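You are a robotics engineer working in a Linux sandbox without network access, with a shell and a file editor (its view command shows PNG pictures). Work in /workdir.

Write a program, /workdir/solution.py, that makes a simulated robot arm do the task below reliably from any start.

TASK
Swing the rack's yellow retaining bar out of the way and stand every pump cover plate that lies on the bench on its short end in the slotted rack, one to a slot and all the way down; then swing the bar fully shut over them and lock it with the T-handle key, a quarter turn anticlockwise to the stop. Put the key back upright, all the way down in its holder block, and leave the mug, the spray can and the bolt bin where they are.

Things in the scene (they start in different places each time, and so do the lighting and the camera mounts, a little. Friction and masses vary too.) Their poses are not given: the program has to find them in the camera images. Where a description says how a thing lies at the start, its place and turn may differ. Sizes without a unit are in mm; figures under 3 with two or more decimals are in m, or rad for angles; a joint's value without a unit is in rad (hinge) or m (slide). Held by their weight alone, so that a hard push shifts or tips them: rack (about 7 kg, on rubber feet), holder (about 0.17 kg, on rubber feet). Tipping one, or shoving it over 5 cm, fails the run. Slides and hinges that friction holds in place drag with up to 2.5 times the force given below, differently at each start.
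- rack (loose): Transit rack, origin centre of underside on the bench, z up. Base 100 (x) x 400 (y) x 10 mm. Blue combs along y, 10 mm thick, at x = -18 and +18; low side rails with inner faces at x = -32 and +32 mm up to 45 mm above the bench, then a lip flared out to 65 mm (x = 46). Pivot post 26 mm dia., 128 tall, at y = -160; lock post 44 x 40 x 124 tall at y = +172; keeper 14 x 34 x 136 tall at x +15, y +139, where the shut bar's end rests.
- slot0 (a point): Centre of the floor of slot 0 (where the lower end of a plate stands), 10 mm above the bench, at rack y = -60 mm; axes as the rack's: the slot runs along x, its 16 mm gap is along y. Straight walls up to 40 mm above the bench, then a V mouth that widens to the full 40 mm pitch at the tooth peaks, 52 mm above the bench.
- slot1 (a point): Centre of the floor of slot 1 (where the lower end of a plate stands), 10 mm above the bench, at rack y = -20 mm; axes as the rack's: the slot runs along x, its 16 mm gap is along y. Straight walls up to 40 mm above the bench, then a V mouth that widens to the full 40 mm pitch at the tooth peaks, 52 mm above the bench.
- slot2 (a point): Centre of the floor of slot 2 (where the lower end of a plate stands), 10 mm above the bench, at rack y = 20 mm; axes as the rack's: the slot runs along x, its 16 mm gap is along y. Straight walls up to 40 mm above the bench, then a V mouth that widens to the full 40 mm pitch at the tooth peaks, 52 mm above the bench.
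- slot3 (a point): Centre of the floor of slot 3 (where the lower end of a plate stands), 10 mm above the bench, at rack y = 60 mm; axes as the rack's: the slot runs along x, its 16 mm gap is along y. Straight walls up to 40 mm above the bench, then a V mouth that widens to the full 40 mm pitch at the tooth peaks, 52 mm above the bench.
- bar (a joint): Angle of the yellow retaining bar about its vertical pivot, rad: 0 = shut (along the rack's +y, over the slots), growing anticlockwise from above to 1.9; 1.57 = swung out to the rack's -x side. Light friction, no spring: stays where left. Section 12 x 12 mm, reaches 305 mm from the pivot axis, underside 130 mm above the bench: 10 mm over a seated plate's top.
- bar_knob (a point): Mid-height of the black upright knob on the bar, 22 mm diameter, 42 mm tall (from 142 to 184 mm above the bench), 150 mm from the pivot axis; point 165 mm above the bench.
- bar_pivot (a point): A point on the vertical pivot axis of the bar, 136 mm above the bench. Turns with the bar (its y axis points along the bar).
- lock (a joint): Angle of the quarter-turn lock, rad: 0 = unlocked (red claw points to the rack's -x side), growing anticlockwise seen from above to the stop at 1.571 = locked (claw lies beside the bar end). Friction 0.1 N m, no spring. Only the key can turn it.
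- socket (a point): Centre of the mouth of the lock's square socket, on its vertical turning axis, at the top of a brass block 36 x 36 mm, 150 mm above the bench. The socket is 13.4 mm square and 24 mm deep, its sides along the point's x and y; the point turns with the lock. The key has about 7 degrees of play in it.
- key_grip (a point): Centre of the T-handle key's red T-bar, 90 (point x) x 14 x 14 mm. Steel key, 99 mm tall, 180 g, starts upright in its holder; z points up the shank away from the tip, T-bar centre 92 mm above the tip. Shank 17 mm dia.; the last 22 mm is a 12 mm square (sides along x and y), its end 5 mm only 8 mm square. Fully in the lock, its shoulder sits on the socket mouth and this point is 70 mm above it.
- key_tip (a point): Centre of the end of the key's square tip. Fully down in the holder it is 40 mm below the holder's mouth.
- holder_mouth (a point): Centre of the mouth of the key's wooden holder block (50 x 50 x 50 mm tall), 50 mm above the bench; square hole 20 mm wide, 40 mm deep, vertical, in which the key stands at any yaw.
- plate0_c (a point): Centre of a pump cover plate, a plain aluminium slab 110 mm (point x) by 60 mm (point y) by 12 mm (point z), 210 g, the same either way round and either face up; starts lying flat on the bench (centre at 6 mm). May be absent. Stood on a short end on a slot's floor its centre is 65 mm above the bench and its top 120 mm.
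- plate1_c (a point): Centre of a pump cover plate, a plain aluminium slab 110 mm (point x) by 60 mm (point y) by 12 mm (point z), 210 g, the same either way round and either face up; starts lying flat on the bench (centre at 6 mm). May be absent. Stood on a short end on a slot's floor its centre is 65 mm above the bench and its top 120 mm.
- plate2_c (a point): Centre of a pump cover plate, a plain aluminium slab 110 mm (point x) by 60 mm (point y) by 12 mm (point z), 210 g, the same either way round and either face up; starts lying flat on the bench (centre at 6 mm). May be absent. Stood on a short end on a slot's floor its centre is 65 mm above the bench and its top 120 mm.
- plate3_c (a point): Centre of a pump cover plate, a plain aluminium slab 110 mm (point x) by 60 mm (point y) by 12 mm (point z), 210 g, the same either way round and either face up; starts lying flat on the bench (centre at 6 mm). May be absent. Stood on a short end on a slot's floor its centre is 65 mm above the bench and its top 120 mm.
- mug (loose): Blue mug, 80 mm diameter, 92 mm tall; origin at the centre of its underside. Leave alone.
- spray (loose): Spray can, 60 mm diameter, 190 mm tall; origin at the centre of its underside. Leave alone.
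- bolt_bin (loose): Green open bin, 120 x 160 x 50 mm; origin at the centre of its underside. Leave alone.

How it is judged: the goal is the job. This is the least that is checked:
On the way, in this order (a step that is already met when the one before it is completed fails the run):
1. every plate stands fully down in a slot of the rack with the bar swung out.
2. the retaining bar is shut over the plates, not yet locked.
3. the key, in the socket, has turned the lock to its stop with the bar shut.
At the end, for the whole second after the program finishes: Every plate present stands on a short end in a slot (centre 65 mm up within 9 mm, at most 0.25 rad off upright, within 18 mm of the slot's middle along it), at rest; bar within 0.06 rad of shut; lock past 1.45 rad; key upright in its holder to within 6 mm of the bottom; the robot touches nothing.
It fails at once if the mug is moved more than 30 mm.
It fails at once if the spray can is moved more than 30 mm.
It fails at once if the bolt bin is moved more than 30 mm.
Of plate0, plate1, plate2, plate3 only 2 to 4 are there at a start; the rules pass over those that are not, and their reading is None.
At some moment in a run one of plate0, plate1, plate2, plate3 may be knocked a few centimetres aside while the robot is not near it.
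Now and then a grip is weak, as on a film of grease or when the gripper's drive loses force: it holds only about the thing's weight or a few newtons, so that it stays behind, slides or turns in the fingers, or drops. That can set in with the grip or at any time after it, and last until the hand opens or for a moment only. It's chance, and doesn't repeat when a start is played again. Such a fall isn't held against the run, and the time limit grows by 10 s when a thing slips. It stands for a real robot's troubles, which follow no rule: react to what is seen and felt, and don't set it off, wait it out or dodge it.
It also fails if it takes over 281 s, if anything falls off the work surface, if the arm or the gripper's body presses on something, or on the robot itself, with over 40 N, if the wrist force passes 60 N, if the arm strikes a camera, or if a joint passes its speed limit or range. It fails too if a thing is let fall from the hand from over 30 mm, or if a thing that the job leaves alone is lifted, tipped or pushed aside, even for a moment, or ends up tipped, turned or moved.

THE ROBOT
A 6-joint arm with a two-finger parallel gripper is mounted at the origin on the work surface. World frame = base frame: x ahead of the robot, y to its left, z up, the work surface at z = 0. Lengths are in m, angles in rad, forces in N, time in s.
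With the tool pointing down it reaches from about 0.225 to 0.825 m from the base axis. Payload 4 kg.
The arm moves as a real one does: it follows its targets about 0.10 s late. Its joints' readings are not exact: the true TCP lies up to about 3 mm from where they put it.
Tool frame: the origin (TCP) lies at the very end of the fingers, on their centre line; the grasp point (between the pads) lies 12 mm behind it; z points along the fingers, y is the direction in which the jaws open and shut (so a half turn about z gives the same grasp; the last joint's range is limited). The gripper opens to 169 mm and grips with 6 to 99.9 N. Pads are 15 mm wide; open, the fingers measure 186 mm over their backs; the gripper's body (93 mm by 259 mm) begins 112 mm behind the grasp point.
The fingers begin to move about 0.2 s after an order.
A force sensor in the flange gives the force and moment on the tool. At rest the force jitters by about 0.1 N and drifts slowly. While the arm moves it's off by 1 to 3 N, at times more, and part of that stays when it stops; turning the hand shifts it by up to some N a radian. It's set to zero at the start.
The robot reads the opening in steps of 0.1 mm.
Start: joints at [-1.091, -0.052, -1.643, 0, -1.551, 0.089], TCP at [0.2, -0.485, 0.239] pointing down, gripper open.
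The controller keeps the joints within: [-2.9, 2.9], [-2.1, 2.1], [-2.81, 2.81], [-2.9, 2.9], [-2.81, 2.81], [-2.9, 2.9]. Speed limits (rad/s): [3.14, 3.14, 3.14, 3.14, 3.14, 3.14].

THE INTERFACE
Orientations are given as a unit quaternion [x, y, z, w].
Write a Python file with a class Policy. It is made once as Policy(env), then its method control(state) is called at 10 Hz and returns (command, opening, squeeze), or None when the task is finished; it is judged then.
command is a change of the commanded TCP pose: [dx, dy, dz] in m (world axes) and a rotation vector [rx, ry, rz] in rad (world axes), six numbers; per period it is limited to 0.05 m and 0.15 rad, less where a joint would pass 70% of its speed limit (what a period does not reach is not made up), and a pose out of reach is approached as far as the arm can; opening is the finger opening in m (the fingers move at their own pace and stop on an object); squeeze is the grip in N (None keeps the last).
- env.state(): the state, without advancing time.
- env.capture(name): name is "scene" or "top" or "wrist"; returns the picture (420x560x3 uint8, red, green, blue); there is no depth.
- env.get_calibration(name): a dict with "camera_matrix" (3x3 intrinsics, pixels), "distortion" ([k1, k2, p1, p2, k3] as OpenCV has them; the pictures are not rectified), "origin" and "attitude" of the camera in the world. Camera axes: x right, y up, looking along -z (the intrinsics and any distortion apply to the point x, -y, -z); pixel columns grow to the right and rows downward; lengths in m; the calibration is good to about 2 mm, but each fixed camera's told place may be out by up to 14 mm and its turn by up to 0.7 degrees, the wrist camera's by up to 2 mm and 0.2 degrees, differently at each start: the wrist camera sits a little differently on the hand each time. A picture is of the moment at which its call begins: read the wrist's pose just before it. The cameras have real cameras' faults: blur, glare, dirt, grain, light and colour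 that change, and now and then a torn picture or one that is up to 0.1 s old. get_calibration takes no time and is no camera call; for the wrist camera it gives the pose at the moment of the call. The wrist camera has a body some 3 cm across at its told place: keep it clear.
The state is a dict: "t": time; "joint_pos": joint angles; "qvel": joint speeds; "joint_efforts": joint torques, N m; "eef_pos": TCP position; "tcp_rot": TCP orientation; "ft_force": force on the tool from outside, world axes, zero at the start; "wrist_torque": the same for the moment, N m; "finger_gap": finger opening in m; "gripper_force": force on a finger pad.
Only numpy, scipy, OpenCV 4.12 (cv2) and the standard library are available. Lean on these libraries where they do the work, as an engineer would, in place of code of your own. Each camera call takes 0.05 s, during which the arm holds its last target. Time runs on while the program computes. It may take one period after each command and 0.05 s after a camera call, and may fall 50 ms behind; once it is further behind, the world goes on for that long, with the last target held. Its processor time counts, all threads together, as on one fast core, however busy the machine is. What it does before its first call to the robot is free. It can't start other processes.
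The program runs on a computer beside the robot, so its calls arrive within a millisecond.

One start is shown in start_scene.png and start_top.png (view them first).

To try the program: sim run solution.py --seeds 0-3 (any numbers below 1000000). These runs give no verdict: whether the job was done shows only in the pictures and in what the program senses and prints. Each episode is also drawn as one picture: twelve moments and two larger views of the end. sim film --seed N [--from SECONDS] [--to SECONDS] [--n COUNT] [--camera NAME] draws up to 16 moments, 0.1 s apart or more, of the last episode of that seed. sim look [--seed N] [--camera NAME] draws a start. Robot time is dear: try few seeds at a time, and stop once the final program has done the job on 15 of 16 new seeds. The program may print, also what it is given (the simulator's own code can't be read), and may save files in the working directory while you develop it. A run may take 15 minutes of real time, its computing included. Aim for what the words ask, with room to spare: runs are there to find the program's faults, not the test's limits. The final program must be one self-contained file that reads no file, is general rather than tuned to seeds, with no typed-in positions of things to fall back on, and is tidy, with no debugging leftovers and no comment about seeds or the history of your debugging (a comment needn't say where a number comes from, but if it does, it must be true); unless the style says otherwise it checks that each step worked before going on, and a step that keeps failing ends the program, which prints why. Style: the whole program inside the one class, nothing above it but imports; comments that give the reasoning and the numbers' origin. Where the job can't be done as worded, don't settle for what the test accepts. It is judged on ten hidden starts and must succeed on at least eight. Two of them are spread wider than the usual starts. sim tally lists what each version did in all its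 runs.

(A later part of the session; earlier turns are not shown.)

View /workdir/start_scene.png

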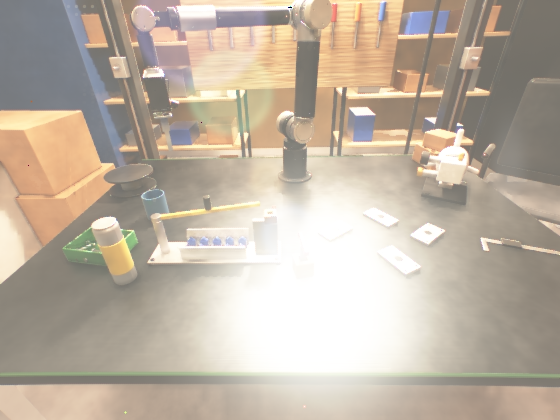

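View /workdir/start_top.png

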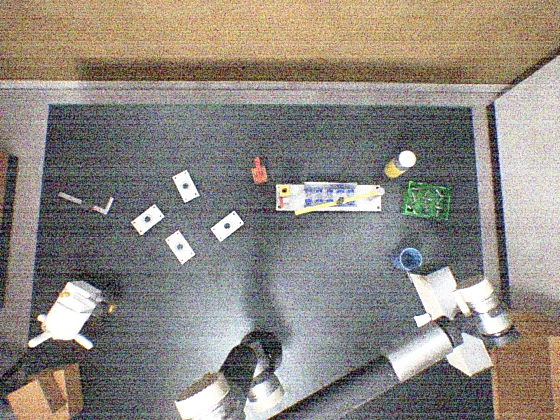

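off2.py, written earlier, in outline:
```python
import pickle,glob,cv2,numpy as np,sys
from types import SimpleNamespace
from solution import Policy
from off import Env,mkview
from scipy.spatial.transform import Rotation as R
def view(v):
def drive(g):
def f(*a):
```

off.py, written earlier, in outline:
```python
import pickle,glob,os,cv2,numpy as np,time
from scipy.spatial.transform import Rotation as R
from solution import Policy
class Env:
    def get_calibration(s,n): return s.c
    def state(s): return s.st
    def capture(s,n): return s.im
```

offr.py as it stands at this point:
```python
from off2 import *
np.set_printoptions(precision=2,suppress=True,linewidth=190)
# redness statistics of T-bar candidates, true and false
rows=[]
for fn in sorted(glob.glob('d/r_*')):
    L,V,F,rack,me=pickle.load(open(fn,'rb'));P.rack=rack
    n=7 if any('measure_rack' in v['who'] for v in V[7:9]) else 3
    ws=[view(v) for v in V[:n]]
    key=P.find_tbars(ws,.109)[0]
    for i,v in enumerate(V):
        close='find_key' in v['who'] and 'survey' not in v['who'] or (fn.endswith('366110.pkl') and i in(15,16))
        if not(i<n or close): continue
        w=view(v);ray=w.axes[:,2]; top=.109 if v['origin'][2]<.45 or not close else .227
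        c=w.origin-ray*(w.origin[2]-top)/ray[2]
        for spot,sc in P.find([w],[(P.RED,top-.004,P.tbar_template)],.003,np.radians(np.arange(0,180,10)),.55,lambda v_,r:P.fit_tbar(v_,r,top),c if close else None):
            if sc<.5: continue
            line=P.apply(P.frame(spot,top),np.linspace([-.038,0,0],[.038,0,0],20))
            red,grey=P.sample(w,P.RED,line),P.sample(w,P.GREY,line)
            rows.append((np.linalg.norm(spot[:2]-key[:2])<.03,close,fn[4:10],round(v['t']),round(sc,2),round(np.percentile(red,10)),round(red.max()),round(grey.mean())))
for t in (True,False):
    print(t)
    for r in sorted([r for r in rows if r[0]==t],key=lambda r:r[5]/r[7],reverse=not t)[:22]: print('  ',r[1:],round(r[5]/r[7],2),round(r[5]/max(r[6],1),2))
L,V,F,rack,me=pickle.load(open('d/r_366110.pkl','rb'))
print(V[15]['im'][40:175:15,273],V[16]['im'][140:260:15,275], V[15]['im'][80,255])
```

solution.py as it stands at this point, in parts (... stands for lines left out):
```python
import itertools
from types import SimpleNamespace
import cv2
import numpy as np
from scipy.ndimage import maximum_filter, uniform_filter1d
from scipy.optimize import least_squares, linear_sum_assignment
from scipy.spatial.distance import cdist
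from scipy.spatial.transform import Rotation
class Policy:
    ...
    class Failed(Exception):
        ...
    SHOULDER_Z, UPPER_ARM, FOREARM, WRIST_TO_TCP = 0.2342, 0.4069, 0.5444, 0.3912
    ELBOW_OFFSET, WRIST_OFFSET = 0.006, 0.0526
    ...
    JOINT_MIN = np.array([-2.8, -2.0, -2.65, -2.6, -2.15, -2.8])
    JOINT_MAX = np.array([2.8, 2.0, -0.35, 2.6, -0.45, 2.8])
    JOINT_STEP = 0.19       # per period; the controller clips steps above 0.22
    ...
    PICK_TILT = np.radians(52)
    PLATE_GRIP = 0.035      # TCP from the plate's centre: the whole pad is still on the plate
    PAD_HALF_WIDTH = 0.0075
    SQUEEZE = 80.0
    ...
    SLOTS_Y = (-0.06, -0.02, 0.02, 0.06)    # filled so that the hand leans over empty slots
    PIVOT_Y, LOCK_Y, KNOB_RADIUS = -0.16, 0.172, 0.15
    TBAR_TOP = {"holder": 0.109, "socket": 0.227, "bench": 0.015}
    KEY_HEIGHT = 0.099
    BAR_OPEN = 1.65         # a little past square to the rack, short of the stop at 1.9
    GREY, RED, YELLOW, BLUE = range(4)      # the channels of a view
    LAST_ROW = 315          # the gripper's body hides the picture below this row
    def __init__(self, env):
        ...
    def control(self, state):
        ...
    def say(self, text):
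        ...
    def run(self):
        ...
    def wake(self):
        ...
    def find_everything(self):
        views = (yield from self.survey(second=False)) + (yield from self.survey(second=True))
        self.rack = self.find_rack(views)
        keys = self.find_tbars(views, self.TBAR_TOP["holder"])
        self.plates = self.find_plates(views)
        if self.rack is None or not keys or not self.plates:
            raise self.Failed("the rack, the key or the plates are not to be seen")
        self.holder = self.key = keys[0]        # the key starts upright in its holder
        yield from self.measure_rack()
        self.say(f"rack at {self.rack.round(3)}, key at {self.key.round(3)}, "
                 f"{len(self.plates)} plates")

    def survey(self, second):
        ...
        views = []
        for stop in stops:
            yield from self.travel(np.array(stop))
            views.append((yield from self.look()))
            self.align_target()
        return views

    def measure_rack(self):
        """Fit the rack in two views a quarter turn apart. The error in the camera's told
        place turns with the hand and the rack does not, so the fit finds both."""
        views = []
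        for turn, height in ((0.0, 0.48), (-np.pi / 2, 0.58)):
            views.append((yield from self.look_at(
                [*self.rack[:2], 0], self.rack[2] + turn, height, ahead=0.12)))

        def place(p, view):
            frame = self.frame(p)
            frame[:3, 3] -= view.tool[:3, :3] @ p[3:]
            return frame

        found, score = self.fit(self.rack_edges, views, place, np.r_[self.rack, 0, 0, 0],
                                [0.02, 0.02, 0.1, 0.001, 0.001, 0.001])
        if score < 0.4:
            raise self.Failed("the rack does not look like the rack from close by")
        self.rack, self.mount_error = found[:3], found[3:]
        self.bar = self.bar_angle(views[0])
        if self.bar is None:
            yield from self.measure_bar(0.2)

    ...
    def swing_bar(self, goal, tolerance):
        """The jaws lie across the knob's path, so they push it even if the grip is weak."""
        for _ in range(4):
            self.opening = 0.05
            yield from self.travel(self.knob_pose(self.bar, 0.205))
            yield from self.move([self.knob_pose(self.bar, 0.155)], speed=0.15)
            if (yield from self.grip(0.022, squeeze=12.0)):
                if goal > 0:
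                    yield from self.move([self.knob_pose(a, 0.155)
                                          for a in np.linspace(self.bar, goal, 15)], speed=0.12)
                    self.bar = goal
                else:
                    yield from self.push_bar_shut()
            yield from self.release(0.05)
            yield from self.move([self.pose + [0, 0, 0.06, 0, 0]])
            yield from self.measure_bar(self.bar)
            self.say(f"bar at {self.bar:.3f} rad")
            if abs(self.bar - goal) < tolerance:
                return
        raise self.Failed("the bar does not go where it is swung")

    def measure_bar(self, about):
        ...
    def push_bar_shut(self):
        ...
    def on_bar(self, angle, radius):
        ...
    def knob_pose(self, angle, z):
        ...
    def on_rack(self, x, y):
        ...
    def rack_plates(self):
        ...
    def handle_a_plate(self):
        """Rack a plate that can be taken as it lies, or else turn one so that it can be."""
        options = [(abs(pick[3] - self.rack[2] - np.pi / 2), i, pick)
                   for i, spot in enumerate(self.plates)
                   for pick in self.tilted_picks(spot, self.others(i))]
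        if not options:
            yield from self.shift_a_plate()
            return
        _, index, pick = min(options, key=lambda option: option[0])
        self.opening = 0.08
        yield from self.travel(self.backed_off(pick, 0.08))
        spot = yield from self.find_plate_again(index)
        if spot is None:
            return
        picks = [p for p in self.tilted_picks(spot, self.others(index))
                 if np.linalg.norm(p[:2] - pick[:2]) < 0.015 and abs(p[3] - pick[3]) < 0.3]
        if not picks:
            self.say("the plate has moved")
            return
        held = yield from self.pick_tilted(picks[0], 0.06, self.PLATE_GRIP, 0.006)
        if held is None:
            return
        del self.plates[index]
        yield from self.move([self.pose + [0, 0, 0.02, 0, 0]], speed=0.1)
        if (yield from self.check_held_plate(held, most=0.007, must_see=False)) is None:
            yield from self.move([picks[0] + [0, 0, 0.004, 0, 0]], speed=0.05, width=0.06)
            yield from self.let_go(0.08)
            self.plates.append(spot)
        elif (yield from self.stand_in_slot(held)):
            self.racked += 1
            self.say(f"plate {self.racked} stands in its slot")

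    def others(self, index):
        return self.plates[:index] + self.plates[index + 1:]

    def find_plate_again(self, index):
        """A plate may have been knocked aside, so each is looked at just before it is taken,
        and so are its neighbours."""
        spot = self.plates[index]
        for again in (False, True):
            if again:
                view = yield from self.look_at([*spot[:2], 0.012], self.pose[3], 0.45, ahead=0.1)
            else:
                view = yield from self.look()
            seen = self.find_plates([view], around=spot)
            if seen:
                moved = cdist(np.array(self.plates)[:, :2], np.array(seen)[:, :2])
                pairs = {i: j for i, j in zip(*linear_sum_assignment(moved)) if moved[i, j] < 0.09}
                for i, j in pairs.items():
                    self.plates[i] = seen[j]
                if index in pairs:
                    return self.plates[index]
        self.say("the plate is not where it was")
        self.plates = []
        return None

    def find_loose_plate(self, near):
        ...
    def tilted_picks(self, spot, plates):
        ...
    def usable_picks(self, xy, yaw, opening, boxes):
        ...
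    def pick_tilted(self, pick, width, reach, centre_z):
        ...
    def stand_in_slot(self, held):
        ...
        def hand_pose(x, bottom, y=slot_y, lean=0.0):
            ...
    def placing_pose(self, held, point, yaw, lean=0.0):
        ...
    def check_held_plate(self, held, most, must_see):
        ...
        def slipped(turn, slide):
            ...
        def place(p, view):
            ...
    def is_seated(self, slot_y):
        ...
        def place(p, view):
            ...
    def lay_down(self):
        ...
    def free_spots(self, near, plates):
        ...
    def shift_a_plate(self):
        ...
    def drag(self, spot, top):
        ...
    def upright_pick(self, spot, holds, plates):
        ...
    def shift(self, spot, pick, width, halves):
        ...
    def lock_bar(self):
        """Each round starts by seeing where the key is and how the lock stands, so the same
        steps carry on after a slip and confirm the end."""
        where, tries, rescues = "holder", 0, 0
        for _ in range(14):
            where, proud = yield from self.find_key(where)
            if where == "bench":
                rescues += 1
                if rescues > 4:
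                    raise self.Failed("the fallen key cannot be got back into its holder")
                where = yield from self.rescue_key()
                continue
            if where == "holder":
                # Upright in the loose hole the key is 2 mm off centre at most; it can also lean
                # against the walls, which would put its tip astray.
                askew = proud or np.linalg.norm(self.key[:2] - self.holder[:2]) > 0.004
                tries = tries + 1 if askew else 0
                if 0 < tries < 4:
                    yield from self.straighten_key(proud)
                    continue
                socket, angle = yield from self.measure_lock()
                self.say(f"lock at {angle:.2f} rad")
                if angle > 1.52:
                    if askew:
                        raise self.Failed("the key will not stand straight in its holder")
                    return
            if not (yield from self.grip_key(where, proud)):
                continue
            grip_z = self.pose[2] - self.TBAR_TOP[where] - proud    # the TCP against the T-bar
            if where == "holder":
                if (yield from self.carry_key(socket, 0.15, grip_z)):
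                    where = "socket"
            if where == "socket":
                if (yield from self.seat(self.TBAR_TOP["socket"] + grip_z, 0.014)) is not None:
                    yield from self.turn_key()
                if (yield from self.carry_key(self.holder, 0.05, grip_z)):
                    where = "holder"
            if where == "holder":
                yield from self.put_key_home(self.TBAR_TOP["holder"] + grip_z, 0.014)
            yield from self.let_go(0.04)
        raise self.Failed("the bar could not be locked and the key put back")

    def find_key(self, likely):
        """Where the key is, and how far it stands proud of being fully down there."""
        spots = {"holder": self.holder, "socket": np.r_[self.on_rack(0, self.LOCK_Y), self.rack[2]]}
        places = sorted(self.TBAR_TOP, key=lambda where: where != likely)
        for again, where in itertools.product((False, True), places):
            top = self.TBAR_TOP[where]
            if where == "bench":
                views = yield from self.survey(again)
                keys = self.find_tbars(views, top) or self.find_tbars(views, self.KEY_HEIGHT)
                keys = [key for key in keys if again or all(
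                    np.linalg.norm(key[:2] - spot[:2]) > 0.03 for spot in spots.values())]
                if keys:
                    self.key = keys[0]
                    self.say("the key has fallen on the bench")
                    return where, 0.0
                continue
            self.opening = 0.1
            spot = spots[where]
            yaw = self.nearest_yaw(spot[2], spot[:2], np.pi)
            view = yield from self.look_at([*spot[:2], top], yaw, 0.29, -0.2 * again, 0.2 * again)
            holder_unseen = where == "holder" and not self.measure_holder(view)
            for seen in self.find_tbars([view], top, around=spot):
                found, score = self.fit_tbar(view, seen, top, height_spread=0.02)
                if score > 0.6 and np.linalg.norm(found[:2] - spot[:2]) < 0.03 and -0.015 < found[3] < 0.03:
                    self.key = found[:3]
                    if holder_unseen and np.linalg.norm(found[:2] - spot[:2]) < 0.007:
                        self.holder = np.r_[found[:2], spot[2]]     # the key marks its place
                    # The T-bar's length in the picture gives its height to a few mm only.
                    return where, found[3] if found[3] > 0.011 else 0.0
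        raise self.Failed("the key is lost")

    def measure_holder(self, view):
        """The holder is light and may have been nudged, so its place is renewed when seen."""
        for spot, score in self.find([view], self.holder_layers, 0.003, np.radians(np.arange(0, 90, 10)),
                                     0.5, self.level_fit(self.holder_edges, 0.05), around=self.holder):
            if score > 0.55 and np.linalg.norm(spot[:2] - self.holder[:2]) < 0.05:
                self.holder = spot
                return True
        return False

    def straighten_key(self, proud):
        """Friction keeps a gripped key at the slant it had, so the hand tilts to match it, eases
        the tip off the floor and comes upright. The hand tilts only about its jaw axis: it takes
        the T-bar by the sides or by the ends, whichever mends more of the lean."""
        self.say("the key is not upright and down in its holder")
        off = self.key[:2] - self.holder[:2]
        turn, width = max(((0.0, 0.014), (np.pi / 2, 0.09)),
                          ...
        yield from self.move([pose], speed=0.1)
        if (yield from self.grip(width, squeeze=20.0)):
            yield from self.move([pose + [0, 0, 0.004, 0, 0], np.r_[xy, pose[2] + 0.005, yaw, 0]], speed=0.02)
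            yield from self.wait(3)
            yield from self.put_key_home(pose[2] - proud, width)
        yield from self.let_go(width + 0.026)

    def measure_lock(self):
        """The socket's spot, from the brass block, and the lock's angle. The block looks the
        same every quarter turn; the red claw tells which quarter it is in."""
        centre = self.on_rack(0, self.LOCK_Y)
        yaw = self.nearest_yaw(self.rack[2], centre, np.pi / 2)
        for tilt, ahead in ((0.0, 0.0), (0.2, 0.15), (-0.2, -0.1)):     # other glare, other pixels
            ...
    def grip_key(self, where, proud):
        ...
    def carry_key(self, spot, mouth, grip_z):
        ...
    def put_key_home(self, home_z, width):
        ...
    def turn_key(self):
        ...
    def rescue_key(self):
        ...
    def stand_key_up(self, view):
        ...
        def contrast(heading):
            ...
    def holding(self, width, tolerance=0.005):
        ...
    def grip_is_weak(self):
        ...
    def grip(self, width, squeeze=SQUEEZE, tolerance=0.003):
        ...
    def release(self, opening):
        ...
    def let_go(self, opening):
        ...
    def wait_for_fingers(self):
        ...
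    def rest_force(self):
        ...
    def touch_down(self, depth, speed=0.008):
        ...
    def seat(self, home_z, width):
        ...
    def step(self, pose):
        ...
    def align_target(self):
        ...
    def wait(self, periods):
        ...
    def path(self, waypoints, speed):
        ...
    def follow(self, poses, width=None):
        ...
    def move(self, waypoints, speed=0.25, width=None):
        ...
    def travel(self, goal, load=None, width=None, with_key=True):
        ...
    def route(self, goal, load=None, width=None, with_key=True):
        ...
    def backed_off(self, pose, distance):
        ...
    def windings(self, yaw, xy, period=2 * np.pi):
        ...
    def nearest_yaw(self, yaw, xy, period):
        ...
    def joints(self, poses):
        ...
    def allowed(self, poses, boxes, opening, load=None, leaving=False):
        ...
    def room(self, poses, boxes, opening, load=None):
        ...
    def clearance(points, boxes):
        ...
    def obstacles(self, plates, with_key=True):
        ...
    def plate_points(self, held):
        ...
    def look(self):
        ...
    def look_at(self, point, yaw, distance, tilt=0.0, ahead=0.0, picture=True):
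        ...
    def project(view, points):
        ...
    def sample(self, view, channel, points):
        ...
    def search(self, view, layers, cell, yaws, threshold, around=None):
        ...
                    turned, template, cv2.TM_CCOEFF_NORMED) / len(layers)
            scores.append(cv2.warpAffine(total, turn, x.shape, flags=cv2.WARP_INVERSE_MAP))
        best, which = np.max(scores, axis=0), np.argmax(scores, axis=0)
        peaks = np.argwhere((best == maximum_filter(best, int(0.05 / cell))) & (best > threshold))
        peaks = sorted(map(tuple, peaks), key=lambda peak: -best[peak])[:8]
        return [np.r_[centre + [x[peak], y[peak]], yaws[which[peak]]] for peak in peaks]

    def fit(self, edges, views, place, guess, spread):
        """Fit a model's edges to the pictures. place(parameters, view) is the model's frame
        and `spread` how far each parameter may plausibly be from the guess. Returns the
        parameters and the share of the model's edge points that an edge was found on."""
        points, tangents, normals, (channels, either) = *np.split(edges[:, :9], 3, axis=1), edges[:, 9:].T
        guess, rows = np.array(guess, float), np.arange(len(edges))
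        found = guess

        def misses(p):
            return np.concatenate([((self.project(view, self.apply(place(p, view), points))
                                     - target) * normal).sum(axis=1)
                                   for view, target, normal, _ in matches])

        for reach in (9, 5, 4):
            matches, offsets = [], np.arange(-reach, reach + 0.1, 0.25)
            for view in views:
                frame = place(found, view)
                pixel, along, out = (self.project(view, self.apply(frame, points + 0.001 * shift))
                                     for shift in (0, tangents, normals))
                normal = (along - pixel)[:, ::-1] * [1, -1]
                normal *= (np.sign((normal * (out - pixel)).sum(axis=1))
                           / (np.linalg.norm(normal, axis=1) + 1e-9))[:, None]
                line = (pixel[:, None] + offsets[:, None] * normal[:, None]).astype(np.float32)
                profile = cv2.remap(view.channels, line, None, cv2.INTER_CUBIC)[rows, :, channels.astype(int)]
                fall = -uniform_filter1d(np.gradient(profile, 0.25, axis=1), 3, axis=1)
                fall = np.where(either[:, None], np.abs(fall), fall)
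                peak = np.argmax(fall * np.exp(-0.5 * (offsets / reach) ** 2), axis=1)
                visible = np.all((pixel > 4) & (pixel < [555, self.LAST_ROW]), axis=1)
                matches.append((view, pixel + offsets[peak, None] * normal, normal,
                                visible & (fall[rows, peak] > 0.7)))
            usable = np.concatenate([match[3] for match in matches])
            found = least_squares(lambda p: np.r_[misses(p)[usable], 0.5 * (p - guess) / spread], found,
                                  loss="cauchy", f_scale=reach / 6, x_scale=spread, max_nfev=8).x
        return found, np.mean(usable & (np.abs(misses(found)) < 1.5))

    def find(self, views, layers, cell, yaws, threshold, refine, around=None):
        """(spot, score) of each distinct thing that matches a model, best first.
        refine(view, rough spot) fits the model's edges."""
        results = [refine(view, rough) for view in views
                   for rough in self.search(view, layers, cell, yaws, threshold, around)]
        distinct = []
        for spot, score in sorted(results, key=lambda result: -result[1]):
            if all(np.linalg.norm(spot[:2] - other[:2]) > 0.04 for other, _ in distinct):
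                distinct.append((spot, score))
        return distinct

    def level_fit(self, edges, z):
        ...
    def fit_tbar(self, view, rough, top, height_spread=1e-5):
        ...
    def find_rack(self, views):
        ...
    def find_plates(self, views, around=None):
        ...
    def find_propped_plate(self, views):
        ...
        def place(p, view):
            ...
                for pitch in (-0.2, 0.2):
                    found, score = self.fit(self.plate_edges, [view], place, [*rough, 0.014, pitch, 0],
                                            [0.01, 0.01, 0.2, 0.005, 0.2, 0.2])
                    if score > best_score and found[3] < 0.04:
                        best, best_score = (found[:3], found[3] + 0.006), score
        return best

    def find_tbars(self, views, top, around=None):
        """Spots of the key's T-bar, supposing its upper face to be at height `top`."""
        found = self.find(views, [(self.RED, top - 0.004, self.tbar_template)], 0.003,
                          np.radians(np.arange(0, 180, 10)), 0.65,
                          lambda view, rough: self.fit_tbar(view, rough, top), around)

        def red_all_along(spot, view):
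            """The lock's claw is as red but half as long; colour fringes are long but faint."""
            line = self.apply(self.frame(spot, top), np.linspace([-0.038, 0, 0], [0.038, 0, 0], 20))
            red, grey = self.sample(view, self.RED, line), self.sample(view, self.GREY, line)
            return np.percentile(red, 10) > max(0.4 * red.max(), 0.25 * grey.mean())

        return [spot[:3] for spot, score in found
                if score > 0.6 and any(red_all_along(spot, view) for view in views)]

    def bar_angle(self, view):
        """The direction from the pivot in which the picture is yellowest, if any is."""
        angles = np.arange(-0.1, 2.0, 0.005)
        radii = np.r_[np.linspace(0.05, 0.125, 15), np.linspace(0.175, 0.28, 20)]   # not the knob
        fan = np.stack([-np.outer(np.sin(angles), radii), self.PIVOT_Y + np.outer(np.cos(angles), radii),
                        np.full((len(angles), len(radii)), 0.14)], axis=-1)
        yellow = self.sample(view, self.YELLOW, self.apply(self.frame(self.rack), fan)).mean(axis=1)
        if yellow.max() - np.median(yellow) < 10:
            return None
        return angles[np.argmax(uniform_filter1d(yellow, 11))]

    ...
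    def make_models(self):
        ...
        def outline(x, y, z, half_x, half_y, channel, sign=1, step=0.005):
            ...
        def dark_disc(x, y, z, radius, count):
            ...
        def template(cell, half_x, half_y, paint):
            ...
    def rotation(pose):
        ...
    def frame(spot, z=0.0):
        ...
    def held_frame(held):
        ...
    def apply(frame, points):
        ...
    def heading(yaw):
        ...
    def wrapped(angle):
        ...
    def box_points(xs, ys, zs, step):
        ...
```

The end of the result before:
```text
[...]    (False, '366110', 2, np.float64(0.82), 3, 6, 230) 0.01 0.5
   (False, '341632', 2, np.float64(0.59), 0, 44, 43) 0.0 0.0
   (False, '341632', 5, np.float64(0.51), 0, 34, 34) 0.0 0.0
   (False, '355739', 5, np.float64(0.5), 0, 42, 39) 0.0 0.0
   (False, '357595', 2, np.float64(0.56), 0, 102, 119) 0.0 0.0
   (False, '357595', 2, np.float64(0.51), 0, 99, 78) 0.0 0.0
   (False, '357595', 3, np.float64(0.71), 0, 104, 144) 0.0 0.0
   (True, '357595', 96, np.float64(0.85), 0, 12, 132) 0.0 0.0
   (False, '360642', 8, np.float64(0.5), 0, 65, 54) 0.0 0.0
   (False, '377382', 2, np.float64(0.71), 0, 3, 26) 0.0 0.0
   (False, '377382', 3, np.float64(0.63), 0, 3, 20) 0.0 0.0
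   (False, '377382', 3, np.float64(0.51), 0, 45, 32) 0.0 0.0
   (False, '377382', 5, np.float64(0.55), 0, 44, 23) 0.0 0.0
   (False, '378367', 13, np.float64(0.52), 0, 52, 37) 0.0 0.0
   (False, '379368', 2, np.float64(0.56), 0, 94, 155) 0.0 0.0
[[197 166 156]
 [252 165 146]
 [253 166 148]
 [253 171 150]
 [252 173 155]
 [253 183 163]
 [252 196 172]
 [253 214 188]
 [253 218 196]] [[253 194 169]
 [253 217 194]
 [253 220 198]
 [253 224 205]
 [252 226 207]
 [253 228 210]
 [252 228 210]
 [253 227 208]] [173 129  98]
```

```bash
cd /workdir && cp solution.py solution_v13.py && python3 - <<'E'
exec(open('ed.py').read())
between('''    def fit(self, edges''','''    def find(self, views''','''    def fit(self, edges, views, place, guess, spread):
        """Fit a model's edges to the pictures. place(parameters, view) is the model's frame
        and `spread` how far each parameter may plausibly be from the guess. Returns the
        parameters and the share of the model's edge points that an edge was found on.

        In a bright picture light things bleed into dark ones, by up to 2 pixels. That bleed is
        fitted too, as a last parameter."""
        points, tangents, normals, (channels, either) = *np.split(edges[:, :9], 3, axis=1), edges[:, 9:].T
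        guess, spread, rows = np.r_[guess, 0.0], np.r_[spread, 0.5], np.arange(len(edges))
        found = guess

        def misses(p):
            return np.concatenate([((self.project(view, self.apply(place(p[:-1], view), points))
                                     - target) * normal).sum(axis=1) + p[-1] * darkens
                                   for view, target, normal, darkens, _ in matches])

        for reach in (9, 5, 4):
            matches, offsets = [], np.arange(-reach, reach + 0.1, 0.25)
            for view in views:
                frame = place(found[:-1], view)
                pixel, along, out = (self.project(view, self.apply(frame, points + 0.001 * shift))
                                     for shift in (0, tangents, normals))
                normal = (along - pixel)[:, ::-1] * [1, -1]
                normal *= (np.sign((normal * (out - pixel)).sum(axis=1))
                           / (np.linalg.norm(normal, axis=1) + 1e-9))[:, None]
                line = (pixel[:, None] + offsets[:, None] * normal[:, None]).astype(np.float32)
                profile = cv2.remap(view.channels, line, None, cv2.INTER_CUBIC)[rows, :, channels.astype(int)]
                fall = -uniform_filter1d(np.gradient(profile, 0.25, axis=1), 3, axis=1)
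                strength = np.where(either[:, None], np.abs(fall), fall)
                peak = np.argmax(strength * np.exp(-0.5 * (offsets / reach) ** 2), axis=1)
                visible = np.all((pixel > 4) & (pixel < [555, self.LAST_ROW]), axis=1)
                matches.append((view, pixel + offsets[peak, None] * normal, normal,
                                np.sign(fall[rows, peak]) * (channels == self.GREY),
                                visible & (strength[rows, peak] > 0.7)))
            usable = np.concatenate([match[-1] for match in matches])
            found = least_squares(lambda p: np.r_[misses(p)[usable], 0.5 * (p - guess) / spread], found,
                                  loss="cauchy", f_scale=reach / 6, x_scale=spread, max_nfev=8).x
        return found[:-1], np.mean(usable & (np.abs(misses(found)) < 1.5))

''')
save()
E
cat > offb.py <<'E'
from off2 import *
import solution_v13,multiprocessing as mp
from off import Env
np.set_printoptions(precision=2,suppress=True,linewidth=190)
Q=solution_v13.Policy(Env()); N=Policy(Env())
def gain(v,g):
    v=dict(v); v['im']=np.clip(v['im']*g,0,253).astype('u1'); return view(v)
def job(fn):
    L,V,F,rack,me=pickle.load(open(fn,'rb'));out=[]
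    for i,v in enumerate(V):
        if not(i<7 and 'survey' in v['who'] or 'find_plate_again' in v['who'] or fn.endswith('366110.pkl') and 9<=i<15): continue
        def det(X,w): return X.find([w],X.plate_layers,.004,np.radians(np.arange(0,180,12)),.5,X.level_fit(X.plate_edges,.006))
        ref=[s for s,sc in det(N,view(v)) if sc>.75]
        for g in (1,1.4,2.) if np.median(v['im'])<110 else (1,1.2,1.4):
            w=gain(v,g)
            for k,X in enumerate((Q,N)):
                for s,sc in det(X,w):
                    if X.clearance(np.r_[s[:2],0],[[*rack,.05,.2,1]])<.01: continue
                    d=[np.linalg.norm(s[:2]-r[:2]) for r in ref]
                    out.append((fn[4:10],round(v['t']),g,k,sc,min(d) if d else 1,*s[:2]))
    return out
if __name__=='__main__':
    R_=sum(mp.Pool(4).map(job,sorted(glob.glob('d/r_*'))),[])
    for k in (0,1):
        for lo,hi in ((1,1),(1.2,2)):
            t=np.array([r[4:6] for r in R_ if r[3]==k and lo<=r[2]<=hi and r[5]<.01])
            print(k,lo,len(t),'true pct',np.percentile(t[:,0],[1,5,25,50]),'miss',np.mean(t[:,0]<.69).round(3),'err',np.percentile(t[:,1]*1e3,[50,95,99]))
        print([ (r[0],r[1],r[2],round(r[4],2),round(r[6],2),round(r[7],2)) for r in sorted([r for r in R_ if r[3]==k and r[5]>.01],key=lambda r:-r[4])[:25]])
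    print([(r[1],r[3],round(r[4],2)) for r in R_ if r[0]=='366110' and r[2]==1 and r[1]>17 and r[4]>.5])
E
OMP_NUM_THREADS=1 python3 offb.py | sed 's/np.float64//g'
```

```text
0 1 200 true pct [0.62 0.73 0.9  0.97] miss 0.03 err [0.06 0.68 1.09]
0 1.2 381 true pct [0.28 0.35 0.65 0.85] miss 0.294 err [0.19 1.96 2.43]
[('357595', 3, 1, (0.75), (0.55), (0.43)), ('357595', 3, 1.4, (0.75), (0.55), (0.43)), ('378367', 2, 1, (0.74), (0.51), (0.17)), ('378367', 2, 1.4, (0.74), (0.51), (0.17)), ('378367', 2, 2.0, (0.74), (0.51), (0.17)), ('341632', 4, 1, (0.73), (0.35), (0.28)), ('341632', 4, 1.4, (0.73), (0.35), (0.28)), ('341632', 4, 2.0, (0.73), (0.35), (0.28)), ('355241', 11, 1, (0.73), (0.51), (0.17)), ('357595', 3, 2.0, (0.7), (0.55), (0.43)), ('360074', 20, 1, (0.7), (0.41), (0.36)), ('360074', 20, 1.4, (0.7), (0.41), (0.36)), ('366110', 9, 1, (0.69), (0.54), (0.2)), ('378367', 13, 1, (0.69), (0.51), (0.17)), ('378367', 13, 1.4, (0.69), (0.51), (0.17)), ('378367', 13, 2.0, (0.69), (0.51), (0.17)), ('341632', 4, 1, (0.69), (0.49), (0.45)), ('341632', 4, 1.4, (0.69), (0.49), (0.45)), ('341632', 4, 2.0, (0.69), (0.49), (0.45)), ('360074', 20, 2.0, (0.67), (0.41), (0.36)), ('360642', 3, 1, (0.67), (0.51), (0.45)), ('360642', 3, 1.4, (0.67), (0.51), (0.45)), ('360642', 3, 2.0, (0.67), (0.51), (0.45)), ('357595', 19, 1, (0.65), (0.55), (0.42)), ('357595', 19, 1.4, (0.65), (0.55), (0.42))]
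1 1 200 true pct [0.78 0.86 0.93 0.97] miss 0.0 err [0. 0. 0.]
1 1.2 382 true pct [0.45 0.62 0.83 0.89] miss 0.084 err [0.09 0.31 0.42]
[('357595', 3, 1, (0.75), (0.55), (0.43)), ('357595', 3, 1.4, (0.75), (0.55), (0.43)), ('378367', 2, 1, (0.74), (0.51), (0.17)), ('378367', 2, 1.4, (0.74), (0.51), (0.17)), ('378367', 2, 2.0, (0.74), (0.51), (0.17)), ('341632', 4, 1, (0.73), (0.35), (0.28)), ('341632', 4, 1.4, (0.73), (0.35), (0.28)), ('341632', 4, 2.0, (0.73), (0.35), (0.28)), ('355241', 11, 1, (0.73), (0.51), (0.17)), ('357595', 3, 2.0, (0.72), (0.55), (0.43)), ('360074', 20, 1, (0.69), (0.41), (0.36)), ('360074', 20, 1.4, (0.69), (0.41), (0.36)), ('360074', 20, 2.0, (0.69), (0.41), (0.36)), ('378367', 13, 1, (0.69), (0.51), (0.17)), ('378367', 13, 2.0, (0.69), (0.51), (0.17)), ('378367', 13, 1.4, (0.69), (0.51), (0.17)), ('341632', 4, 1, (0.68), (0.49), (0.45)), ('341632', 4, 1.4, (0.68), (0.49), (0.45)), ('341632', 4, 2.0, (0.68), (0.49), (0.45)), ('368655', 5, 2.0, (0.68), (0.35), (0.25)), ('366110', 5, 1, (0.67), (0.46), (0.06)), ('379368', 61, 1, (0.67), (0.56), (0.45)), ('360642', 3, 1, (0.66), (0.51), (0.45)), ('360642', 3, 1.4, (0.66), (0.51), (0.45)), ('357595', 19, 1.4, (0.65), (0.55), (0.42))]
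[(18, 0, (0.62)), (18, 0, (0.51)), (18, 1, (0.88)), (18, 1, (0.6)), (19, 0, (0.68)), (19, 0, (0.65)), (19, 1, (0.89)), (19, 1, (0.89)), (21, 0, (0.88)), (21, 1, (0.98)), (22, 0, (0.93)), (22, 0, (0.82)), (22, 1, (1.0)), (22, 1, (0.98)), (25, 0, (0.91)), (25, 1, (0.99)), (26, 0, (0.85)), (26, 1, (0.99))]
```

```bash
cd /workdir && python3 - <<'E'
exec(open('ed.py').read())
between('''    def find_key(self''','''    def measure_holder''','''    def find_key(self, likely):
        """Where the key is, and how far it stands proud of being fully down there."""
        for tilt in (0.0, -0.3, 0.3):       # glare can bleach it from one direction
            for where in sorted(("holder", "socket"), key=lambda where: where != likely):
                proud = yield from self.find_standing_key(where, tilt)
                if proud is not None:
                    return where, proud
            if tilt >= 0 and (yield from self.find_fallen_key(last_try=tilt > 0)):
                return "bench", 0.0
        raise self.Failed("the key is lost")

    def find_standing_key(self, where, tilt):
        """How far the key stands proud in the holder or the socket, or None if it is not there."""
        spot = self.holder if where == "holder" else np.r_[self.on_rack(0, self.LOCK_Y), self.rack[2]]
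        top, self.opening = self.TBAR_TOP[where], 0.1
        view = yield from self.look_at([*spot[:2], top], self.nearest_yaw(spot[2], spot[:2], np.pi),
                                       0.29, tilt)
        holder_unseen = where == "holder" and (tilt != 0 or not self.measure_holder(view))
        for seen in self.find_tbars([view], top, around=spot, expected=True):
            found, score = self.fit_tbar(view, seen, top, height_spread=0.02)
            off = np.linalg.norm(found[:2] - spot[:2])
            if score > 0.6 and off < 0.03 and -0.025 < found[3] < 0.03:
                self.key = found[:3]
                # A slight lean cannot be told then, so the better seen of the two places both.
                if holder_unseen and off < 0.007:
                    self.key[:2] = self.holder[:2] = spot[:2] if tilt else found[:2]
                # The T-bar's length in the picture gives its height to a few mm only.
                return found[3] if found[3] > 0.011 else 0.0
        return None

    def find_fallen_key(self, last_try):
        """Survey the bench. A key at the holder or the lock is first left to the close looks."""
        views = yield from self.survey(second=last_try)
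        places = [self.holder[:2], self.on_rack(0, self.LOCK_Y)]
        for key in self.find_tbars(views, self.TBAR_TOP["bench"]) or self.find_tbars(views, self.KEY_HEIGHT):
            if last_try or cdist([key[:2]], places).min() > 0.03:
                self.key = key
                self.say("the key has fallen on the bench")
                return True
        return False

''')
rep('''        self.holder = self.key = keys[0]        # the key starts upright in its holder''',
'''        self.key, self.holder = keys[0], keys[0].copy()     # the key starts upright in its holder''')
between('''    def find_tbars''','''    def bar_angle''','''    def find_tbars(self, views, top, around=None, expected=False):
        """Spots of the key's T-bar, supposing its upper face to be at height `top`. Where it is
        `expected` a good outline will do, as glare can bleach nearly all its colour."""
        found = self.find(views, [(self.RED, top - 0.004, self.tbar_template)], 0.003,
                          np.radians(np.arange(0, 180, 10)), 0.5 if expected else 0.65,
                          lambda view, rough: self.fit_tbar(view, rough, top), around)

        def red_all_along(spot, view):
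            """The lock's claw is as red but half as long; colour fringes are long but faint."""
            line = self.apply(self.frame(spot, top), np.linspace([-0.038, 0, 0], [0.038, 0, 0], 20))
            red, grey = self.sample(view, self.RED, line), self.sample(view, self.GREY, line)
            return np.percentile(red, 10) > max(0.4 * red.max(), min(0.25 * grey.mean(), 20))

        return [spot[:3] for spot, score in found if (expected and score > 0.75)
                or (score > 0.6 and any(red_all_along(spot, view) for view in views))]

''')
rep('''        for again in (False, True):
            if again:
                view = yield from self.look_at([*spot[:2], 0.012], self.pose[3], 0.45, ahead=0.1)
            else:
                view = yield from self.look()
''','''        for tilt in (None, 0.0, -0.3, 0.3):     # from where the hand is, then with other glare
            if tilt is None:
                view = yield from self.look()
            else:
                view = yield from self.look_at([*spot[:2], 0.012], self.pose[3], 0.45, tilt, ahead=0.1)
''')
save()
E
cat > offk.py <<'E'
from off2 import *
import solution_v13,multiprocessing as mp
from off import Env
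np.set_printoptions(precision=1,suppress=True,linewidth=190)
Q=solution_v13.Policy(Env()); N=Policy(Env())
def gain(v,g):
    v=dict(v); v['im']=np.clip(v['im']*g,0,253).astype('u1'); return view(v)
def ret(w):
    def f(*a,**k):
        return w;yield
    return f
def job(fn):
    L,V,F,rack,me=pickle.load(open(fn,'rb'));out=[fn];N.rack=Q.rack=rack;N.say=Q.say=lambda t:None
    n=7 if any('measure_rack' in v['who'] for v in V[7:9]) else 3
    G=(1,1.5,2.2) if np.median(V[0]['im'])<110 else (1,1.2,1.4)
    for g in G:
        ws=[gain(v,g) for v in V[:n]]
        ks=N.find_tbars(ws,.109); r=N.find_rack(ws)
        if g==1: key=ks[0]
        out.append(f" g{g} keys {[np.round((k[:2]-key[:2])*1e3) for k in ks]} rack {None if r is None else (r-rack)*1e3} plates {len(N.find_plates(ws))}")
    mv=[v for v in V if 'measure_rack' in v['who'] and 'measure_bar' not in v['who']][:2]
    for g in G:
        def place(p,view):
            f=N.frame(p);f[:3,3]-=view.tool[:3,:3]@p[3:];return f
        rs=[X.fit(X.rack_edges,[gain(v,g) for v in mv],place,np.r_[rack,0,0,0],[.02,.02,.1,.001,.001,.001]) for X in (Q,N)]
        out.append('  rack g%s '%g+' | '.join('%.2f %s'%(s,(p-np.r_[rack,me])*1e3) for p,s in rs))
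    for i,v in enumerate(V):
        close='find_key' in v['who'] and 'survey' not in v['who'] or (fn.endswith('366110.pkl') and i in(15,16))
        if close or 'measure_lock' in v['who']:
            where='holder' if v['origin'][2]<.45 else 'socket'; o=[]
            for g in G:
                w=gain(v,g); N.look_at=ret(w); N.holder=key.copy(); N.key=key*0
                p=drive(N.find_standing_key(where,0.))
                o.append('None' if p is None else f"{p*1e3:.0f}{(N.key-N.holder)[:2]*1e3}")
                if 'measure_lock' in v['who']:
                    s,a=drive(N.measure_lock()) if 1 else 0
                    o[-1]+=f" lock {a:.3f} {(s[:2]-N.on_rack(0,.172))*1e3}"
            out.append(f"  {v['t']:.0f} {where} {o}")
    return '\n'.join(out)
def safe(fn):
    try: return job(fn)
    except Exception as e:
        import traceback; return fn+traceback.format_exc()[-300:]
if __name__=='__main__':
    print('\n'.join(mp.Pool(4).map(safe,sorted(glob.glob('d/r_*')))))
E
OMP_NUM_THREADS=1 python3 offk.py | sed 's/array//g'
```

```text
d/r_341632.pkl
 g1 keys [([0., 0.])] rack [-1.   2.8  0.9] plates 3
 g1.5 keys [([-0., -0.])] rack [-1.   2.7  0.8] plates 3
 g2.2 keys [([ 0., -0.])] rack [-1.   2.7  1. ] plates 3
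  rack g1 0.79 [ 0.  -0.   0.2  0.   0.  -0.1] | 0.78 [ 0.2  0.1  0.2  0.1 -0.2  0.3]
  rack g1.5 0.79 [ 0.  -0.   0.1  0.1  0.  -0.1] | 0.79 [ 0.2  0.1  0.2  0.  -0.1  0.4]
  rack g2.2 0.79 [-0.  -0.   0.4  0.   0.  -0. ] | 0.80 [ 0.   0.1  0.3  0.  -0.1  0.5]
  101 holder ['0[-0.2  0.3]', '0[-0.3  0.3]', '0[-0.2  0.3]']
  102 holder ['None lock 0.049 [-0.9  0.6]', 'None lock 0.046 [-0.9  0.6]', 'None lock 0.048 [-0.9  0.6]']
  127 holder ['0[-1.1 -0.2]', '0[-1.2 -0.2]', '0[-1.2 -0.2]']
  128 holder ['None lock 1.577 [-0.6  0.4]', 'None lock 1.577 [-0.6  0.4]', 'None lock 1.579 [-0.6  0.4]']
d/r_344932.pkl
 g1 keys [([0., 0.])] rack [0.8 0.7 0.4] plates 3
 g1.5 keys [([-1., -3.])] rack [0.8 0.7 0.1] plates 3
 g2.2 keys [([ 0., -0.])] rack [0.8 0.7 0.4] plates 3
  rack g1 0.79 [ 0.2 -0.1  0.3  0.2 -0.1  0.1] | 0.80 [ 0.2 -0.1  0.1  0.1 -0.   0.7]
  rack g1.5 0.80 [ 0.2 -0.   0.2  0.2 -0.   0.1] | 0.81 [ 0.2 -0.   0.2  0.1 -0.   0.7]
  rack g2.2 0.81 [ 0.2 -0.   0.1  0.1  0.   0.2] | 0.82 [ 0.2 -0.1 -0.   0.2  0.   0.6]
  100 holder ['0[-0.2  0.3]', '0[-0.2  0.4]', '0[-0.1  0.3]']
  101 holder ['None lock 0.180 [-1.2  0.9]', 'None lock 0.182 [-1.2  0.9]', 'None lock 0.182 [-1.1  0.9]']
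  126 holder ['0[0.1 0.1]', '0[0.1 0.3]', '0[0.2 0. ]']
  128 holder ['None lock 1.574 [-0.7  1. ]', 'None lock 1.571 [-0.7  1. ]', 'None lock 1.572 [-0.7  1. ]']
d/r_348385.pkl
 g1 keys [([0., 0.])] rack [-1.7 -0.8  0.4] plates 4
 g1.2 keys [([-0.,  0.])] rack [-1.7 -0.8  0. ] plates 4
 g1.4 keys [([0., 0.])] rack [-1.8 -0.8  0.4] plates 4
  rack g1 0.79 [ 0.1 -0.  -0.   0.1  0.1  0.1] | 0.79 [-0.  -0.   0.2  0.   0.1 -0. ]
  rack g1.2 0.78 [ 0.  -0.1 -0.2  0.1  0.1  0.2] | 0.79 [-0.  -0.1 -0.1  0.1  0.1  0.1]
  rack g1.4 0.75 [-0.1 -0.3 -0.6  0.   0.2  0.8] | 0.78 [-0.1 -0.1  0.1  0.1  0.2  0.1]
  157 holder ['0[-0.1 -0. ]', '0[-0.4  0.3]', '0[-0.5  0.9]']
  158 holder ['None lock 0.091 [-0.8  1.3]', 'None lock 0.084 [-1.   1.2]', 'None lock 0.094 [-1.2  1.3]']
  182 holder ['0[ 0.5 -0.2]', '0[0.9 0.3]', '0[ 1.1 -1.5]']
  184 holder ['None lock 1.574 [-0.7  1.3]', 'None lock 1.571 [-0.7  1.3]', 'None lock 1.592 [-0.5  1.7]']
d/r_355241.pkl
 g1 keys [([0., 0.])] rack [ 0.3 -2.3  0.2] plates 3
 g1.2 keys [([0., 2.])] rack [ 0.3 -2.2 -1.4] plates 3
 g1.4 keys [([0., 2.])] rack [ 0.5 -2.  -0.5] plates 3
  rack g1 0.80 [ 0.2 -0.1 -0.1  0.2 -0.1 -0.1] | 0.79 [ 0.2 -0.1 -0.2  0.1 -0.1  0. ]
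  rack g1.2 0.76 [ 0.4  0.1 -0.6  0.  -0.2  0.5] | 0.76 [ 0.3  0.  -0.3  0.1 -0.1  0.1]
  rack g1.4 0.76 [ 0.5  0.1 -1.   0.  -0.2  1. ] | 0.78 [ 0.3 -0.1 -0.4  0.1 -0.1 -0.1]
  112 holder ['0[-0.2  0. ]', '0[-1.1  0. ]', '0[0. 0.]']
  113 holder ['None lock 0.117 [-1.1  0.9]', 'None lock 0.114 [-1.9  0.7]', 'None lock 0.122 [-2.9  0.5]']
  119 holder ['0[1.  0.1]', '0[0. 0.]', '0[0. 0.]']
  121 holder ['None lock 0.115 [-1.   0.7]', 'None lock 0.118 [-1.7  0.6]', 'None lock 0.128 [-2.8  0.3]']
  128 holder ['None', 'None', 'None']
  130 socket ['None', 'None', 'None']
  137 holder ['None', 'None', 'None']
  138 socket ['None', 'None', 'None']
  153 holder ['None', 'None', 'None']
  154 socket ['None', 'None', 'None']
  170 holder ['None', 'None', 'None']
  171 socket ['None', 'None', 'None']
  186 holder ['None', 'None', 'None']
  187 socket ['None', 'None', 'None']
  203 holder ['None', 'None', 'None']
  204 socket ['None', 'None', 'None']
d/r_355739.pkl
 g1 keys [([0., 0.])] rack [ 1.7 -0.8  0.7] plates 2
 g1.5 keys [([ 1., -0.])] rack [1.8 1.7 0.7] plates 2
 g2.2 keys [([ 1., -0.])] rack [1.8 1.7 0.9] plates 2
  rack g1 0.76 [ 0.  -0.1 -0.1  0.1  0.  -0.1] | 0.76 [ 0.3  0.2  0.3  0.1 -0.3  0.8]
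  rack g1.5 0.76 [ 0.1  0.   0.   0.1 -0.1  0.1] | 0.76 [ 0.4  0.3  0.4  0.1 -0.4  0.7]
  rack g2.2 0.75 [ 0.1  0.2  0.4  0.1 -0.3  0.4] | 0.75 [ 0.3  0.3  0.6  0.1 -0.4  0.6]
  107 holder ['0[-0.2  0.5]', '0[-0.3  0.5]', '0[-0.3  0.5]']
  108 holder ['None lock 0.056 [-0.3  0.8]', 'None lock 0.055 [-0.4  0.8]', 'None lock 0.054 [-0.3  0.9]']
  116 holder ['0[ 0.1 -1. ]', '0[ 0.1 -1. ]', '0[-0. -1.]']
  118 holder ['None lock 0.054 [-0.4  0.8]', 'None lock 0.052 [-0.4  0.8]', 'None lock 0.053 [-0.4  0.9]']
  139 socket ['None', 'None', 'None']
  140 holder ['0[0.4 6. ]', '0[0.6 5.9]', '0[0.4 6. ]']
  147 holder ['0[-0.5 -1.2]', '0[-0.6 -1.1]', '0[-0.5 -1. ]']
  149 holder ['None lock 1.573 [-0.3  0.7]', 'None lock 1.574 [-0.4  0.8]', 'None lock 1.574 [-0.3  0.7]']
d/r_357595.pkl     ~~~~~^^^^^^^^^^^^^^^^^^
  File "/workdir/off2.py", line 11, in drive
    while True: next(g)
                ~~~~^^^
  File "/workdir/solution.py", line 722, in measure_lock
    raise self.Failed("the lock's socket is not to be seen")
solution.Policy.Failed: the lock's socket is not to be seen

d/r_360074.pkl     ~~~~~^^^^^^^^^^^^^^^^^^
  File "/workdir/off2.py", line 11, in drive
    while True: next(g)
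                ~~~~^^^
  File "/workdir/solution.py", line 722, in measure_lock
    raise self.Failed("the lock's socket is not to be seen")
solution.Policy.Failed: the lock's socket is not to be seen

d/r_360642.pkl
 g1 keys [([0., 0.])] rack [-0.6 -3.2  0.4] plates 4
 g1.5 keys [([0., 0.])] rack [ 0.5 -2.8  0.9] plates 4
 g2.2 keys [([ 0., -0.])] rack [-0.9 -3.2 -0.9] plates 4
  rack g1 0.76 [ 0.2 -0.1  0.3  0.2 -0.1  0.1] | 0.75 [ 0.2 -0.  -0.   0.1 -0.1  0.4]
  rack g1.5 0.79 [-0.  -0.1 -0.7  0.1  0.   0.4] | 0.79 [-0.  -0.1 -0.6  0.   0.   0.4]
  rack g2.2 0.74 [-0.2 -0.3 -0.6 -0.1  0.1  1.2] | 0.76 [-0.2 -0.4 -0.1  0.   0.1  0.5]
  24 holder ['0[-0.5 -0.2]', '0[-0.6 -0.2]', '0[-0.9 -0.5]']
  30 holder ['15[ 2.3 -2.8]', '15[ 2.3 -2.8]', '16[ 2.1 -2.9]']
  40 holder ['0[ 1.  -1.6]', '0[ 1.  -1.7]', '0[ 0.3 -1.9]']
  45 holder ['0[7.2 9.9]', '0[7.3 9.9]', '0[7.4 9.8]']
  55 holder ['0[6.8 2.8]', '0[6.8 2.9]', '0[6.8 2.7]']
  61 holder ['0[-1.2 -0.6]', '0[-1.3 -0.7]', '0[-1.5 -0.9]']
  67 holder ['0[  6.2 -11.2]', '0[  6.2 -11.2]', '0[  5.8 -10.8]']
  76 holder ['0[ 6.8 -2. ]', '0[ 6.9 -2. ]', '0[ 6.6 -2.2]']
  83 holder ['0[-2.  -0.1]', '0[-2.  -0.1]', '0[-2.3 -0.3]']
d/r_361216.pkl     ~~~~~^^^^^^^^^^^^^^^^^^
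  File "/workdir/off2.py", line 11, in drive
    while True: next(g)
                ~~~~^^^
  File "/workdir/solution.py", line 722, in measure_lock
    raise self.Failed("the lock's socket is not to be seen")
solution.Policy.Failed: the lock's socket is not to be seen

d/r_366110.pkl
 g1 keys [([0., 0.])] rack [ 1.1  1.2 -0.5] plates 3
 g1.2 keys [([1., 0.])] rack [ 1.1  1.1 -0.7] plates 3
 g1.4 keys [] rack [ 1.1  1.1 -0.6] plates 3
  rack g1 0.67 [ 0.3  0.2 -0.6 -0.  -0.3  0.2] | 0.72 [ 0.2  0.2 -0.   0.4 -0.3 -1.4]
  rack g1.2 0.58 [ 0.3  0.1  0.6 -0.5 -0.3  1.3] | 0.66 [-0.1  0.   0.2  0.   0.  -1. ]
  rack g1.4 0.52 [ 0.4  0.2  1.2 -0.7 -0.4  1.8] | 0.59 [-0.   0.1  0.4 -0.  -0.  -0.8]
  28 holder ['0[-0.6  1. ]', 'None', 'None']
  29 holder ['0[-9.5  0.3]', 'None', 'None']
  31 holder ['None lock 0.124 [-1.9  1.1]', 'None lock 0.101 [-1.6  1.3]', 'None lock 0.096 [-0.6  1.7]']
d/r_368655.pkl
 g1 keys [([0., 0.])] rack [-1.7  0.4  1.1] plates 3
 g1.5 keys [([-0., -0.])] rack [-1.6  0.4  1.3] plates 3
 g2.2 keys [([-0.,  0.])] rack [-1.7  0.4  1. ] plates 3
  rack g1 0.85 [ 0.1  0.   0.2  0.1 -0.1  0. ] | 0.86 [ 0.1  0.  -0.2  0.  -0.1  0.5]
  rack g1.5 0.85 [ 0.1  0.1  0.2  0.1 -0.1  0. ] | 0.85 [ 0.1  0.  -0.3  0.  -0.1  0.5]
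  rack g2.2 0.86 [ 0.1  0.   0.2  0.1 -0.   0.1] | 0.86 [ 0.1  0.  -0.3  0.1 -0.1  0.5]
  154 holder ['0[-0.3 -0.1]', '0[-0.3 -0.2]', '0[-0.5 -0.1]']
  155 holder ['None lock 0.043 [-1.6  0.1]', 'None lock 0.043 [-1.6  0.1]', 'None lock 0.042 [-1.6  0.1]']
  179 holder ['0[-1.8 -5.1]', '0[-2.1 -5.1]', '0[-1.9 -5.1]']
  180 holder ['None lock 1.569 [-1.6  0.4]', 'None lock 1.571 [-1.7  0.4]', 'None lock 1.578 [-2.   0.4]']
d/r_369032.pkl
 g1 keys [([0., 0.])] rack [-1.7  0.4  0.5] plates 4
 g1.2 keys [([-0.,  3.])] rack [-1.8  0.5  0.6] plates 2
 g1.4 keys [([-1.,  3.])] rack [-1.8  0.5  0.8] plates 2
  rack g1 0.81 [ 0.2 -0.2  0.   0.3 -0.1  0. ] | 0.82 [ 0.1 -0.1 -0.1  0.3 -0.  -0.8]
  rack g1.2 0.77 [ 0.3 -0.   0.2  0.3 -0.2  0.9] | 0.81 [ 0.1 -0.1 -0.   0.5  0.  -1. ]
  rack g1.4 0.69 [ 0.5 -0.  -0.7  0.3 -0.3  1.5] | 0.76 [ 0.1 -0.1  0.2  0.5 -0.  -1. ]
  125 holder ['0[-0.5 -0.1]', '0[ 0.3 -0.5]', '0[0. 0.]']
  126 holder ['None lock 0.066 [-0.4  0.1]', 'None lock 0.087 [-0.6  0.3]', 'None lock 0.083 [0.6 0.6]']
  149 holder ['0[ 0.6 -0.5]', '0[ 1.2 -1.2]', '0[ 0.8 -1.4]']
  150 holder ['None lock 1.577 [-0.5  0.1]', 'None lock 1.581 [-0.4  0.8]', 'None lock 1.584 [-0.4  1.2]']
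d/r_377382.pkl
 g1 keys [([0., 0.])] rack [ 1.1 -0.2  0.4] plates 2
 g1.5 keys [([-0.,  0.])] rack [ 1.1 -0.3  0.5] plates 2
 g2.2 keys [([-0., -0.])] rack [ 1.1 -0.2  0.2] plates 2
  rack g1 0.74 [-0.  -0.1 -0.3  0.   0.1  0.2] | 0.74 [ 0.1 -0.  -0.4  0.1 -0.   0.6]
  rack g1.5 0.74 [-0.  -0.1 -0.4  0.1  0.1  0.1] | 0.75 [ 0.1 -0.  -0.4  0.1 -0.   0.5]
  rack g2.2 0.74 [-0.  -0.2 -0.8  0.1  0.2  0.3] | 0.75 [ 0.1 -0.1 -0.8  0.1  0.1  0.4]
  78 holder ['0[0.2 0.1]', '0[0.3 0.1]', '0[0.2 0. ]']
  79 holder ['0[-16.1  -6.9] lock 0.175 [-0.6  1.2]', '0[-14.6  -2.9] lock 0.174 [-0.6  1.2]', '0[-2.5 -6.4] lock 0.173 [-0.6  1.2]']
  103 holder ['0[-0.5 -0.4]', '0[-0.5 -0.4]', '0[-0.6 -0.4]']
  105 holder ['0[-2.5 -5.6] lock 1.576 [-0.4  1.4]', '0[-14.3  -2.5] lock 1.577 [-0.4  1.5]', '0[-14.   -1.9] lock 1.573 [-0.4  1.4]']
d/r_378367.pkl
 g1 keys [([0., 0.])] rack [-1.3  0.2 -0.4] plates 2
 g1.5 keys [([ 0., -0.])] rack [-1.5  1.   0.3] plates 2
 g2.2 keys [([0., 0.])] rack [-1.4  0.2 -0.7] plates 2
  rack g1 0.77 [ 0.1 -0.1 -0.2  0.1  0.1  0.1] | 0.78 [ 0.1  0.  -0.8  0.   0.   0.5]
  rack g1.5 0.78 [ 0.1 -0.1 -0.2  0.1  0.   0. ] | 0.78 [ 0.1  0.  -0.6  0.   0.   0.6]
  rack g2.2 0.79 [ 0.  -0.1 -0.3  0.1  0.1  0.1] | 0.78 [ 0.1 -0.  -0.6  0.1  0.   0.5]
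  104 holder ['0[-0.1 -0.1]', '0[-0.3 -0.2]', '0[-0.3 -0.2]']
  105 holder ['None lock 0.155 [-0.3  0.4]', 'None lock 0.162 [-0.4  0.4]', 'None lock 0.158 [-0.3  0.4]']
  129 holder ['0[0.9 0.3]', '0[0.8 0.3]', '0[0.8 0.3]']
  131 holder ['None lock 1.562 [-0.3  0.5]', 'None lock 1.566 [-0.3  0.5]', 'None lock 1.562 [-0.3  0.5]']
d/r_379368.pkl     ~~~~~^^^^^^^^^^^^^^^^^^
  File "/workdir/off2.py", line 11, in drive
    while True: next(g)
                ~~~~^^^
  File "/workdir/solution.py", line 722, in measure_lock
    raise self.Failed("the lock's socket is not to be seen")
solution.Policy.Failed: the lock's socket is not to be seen
```

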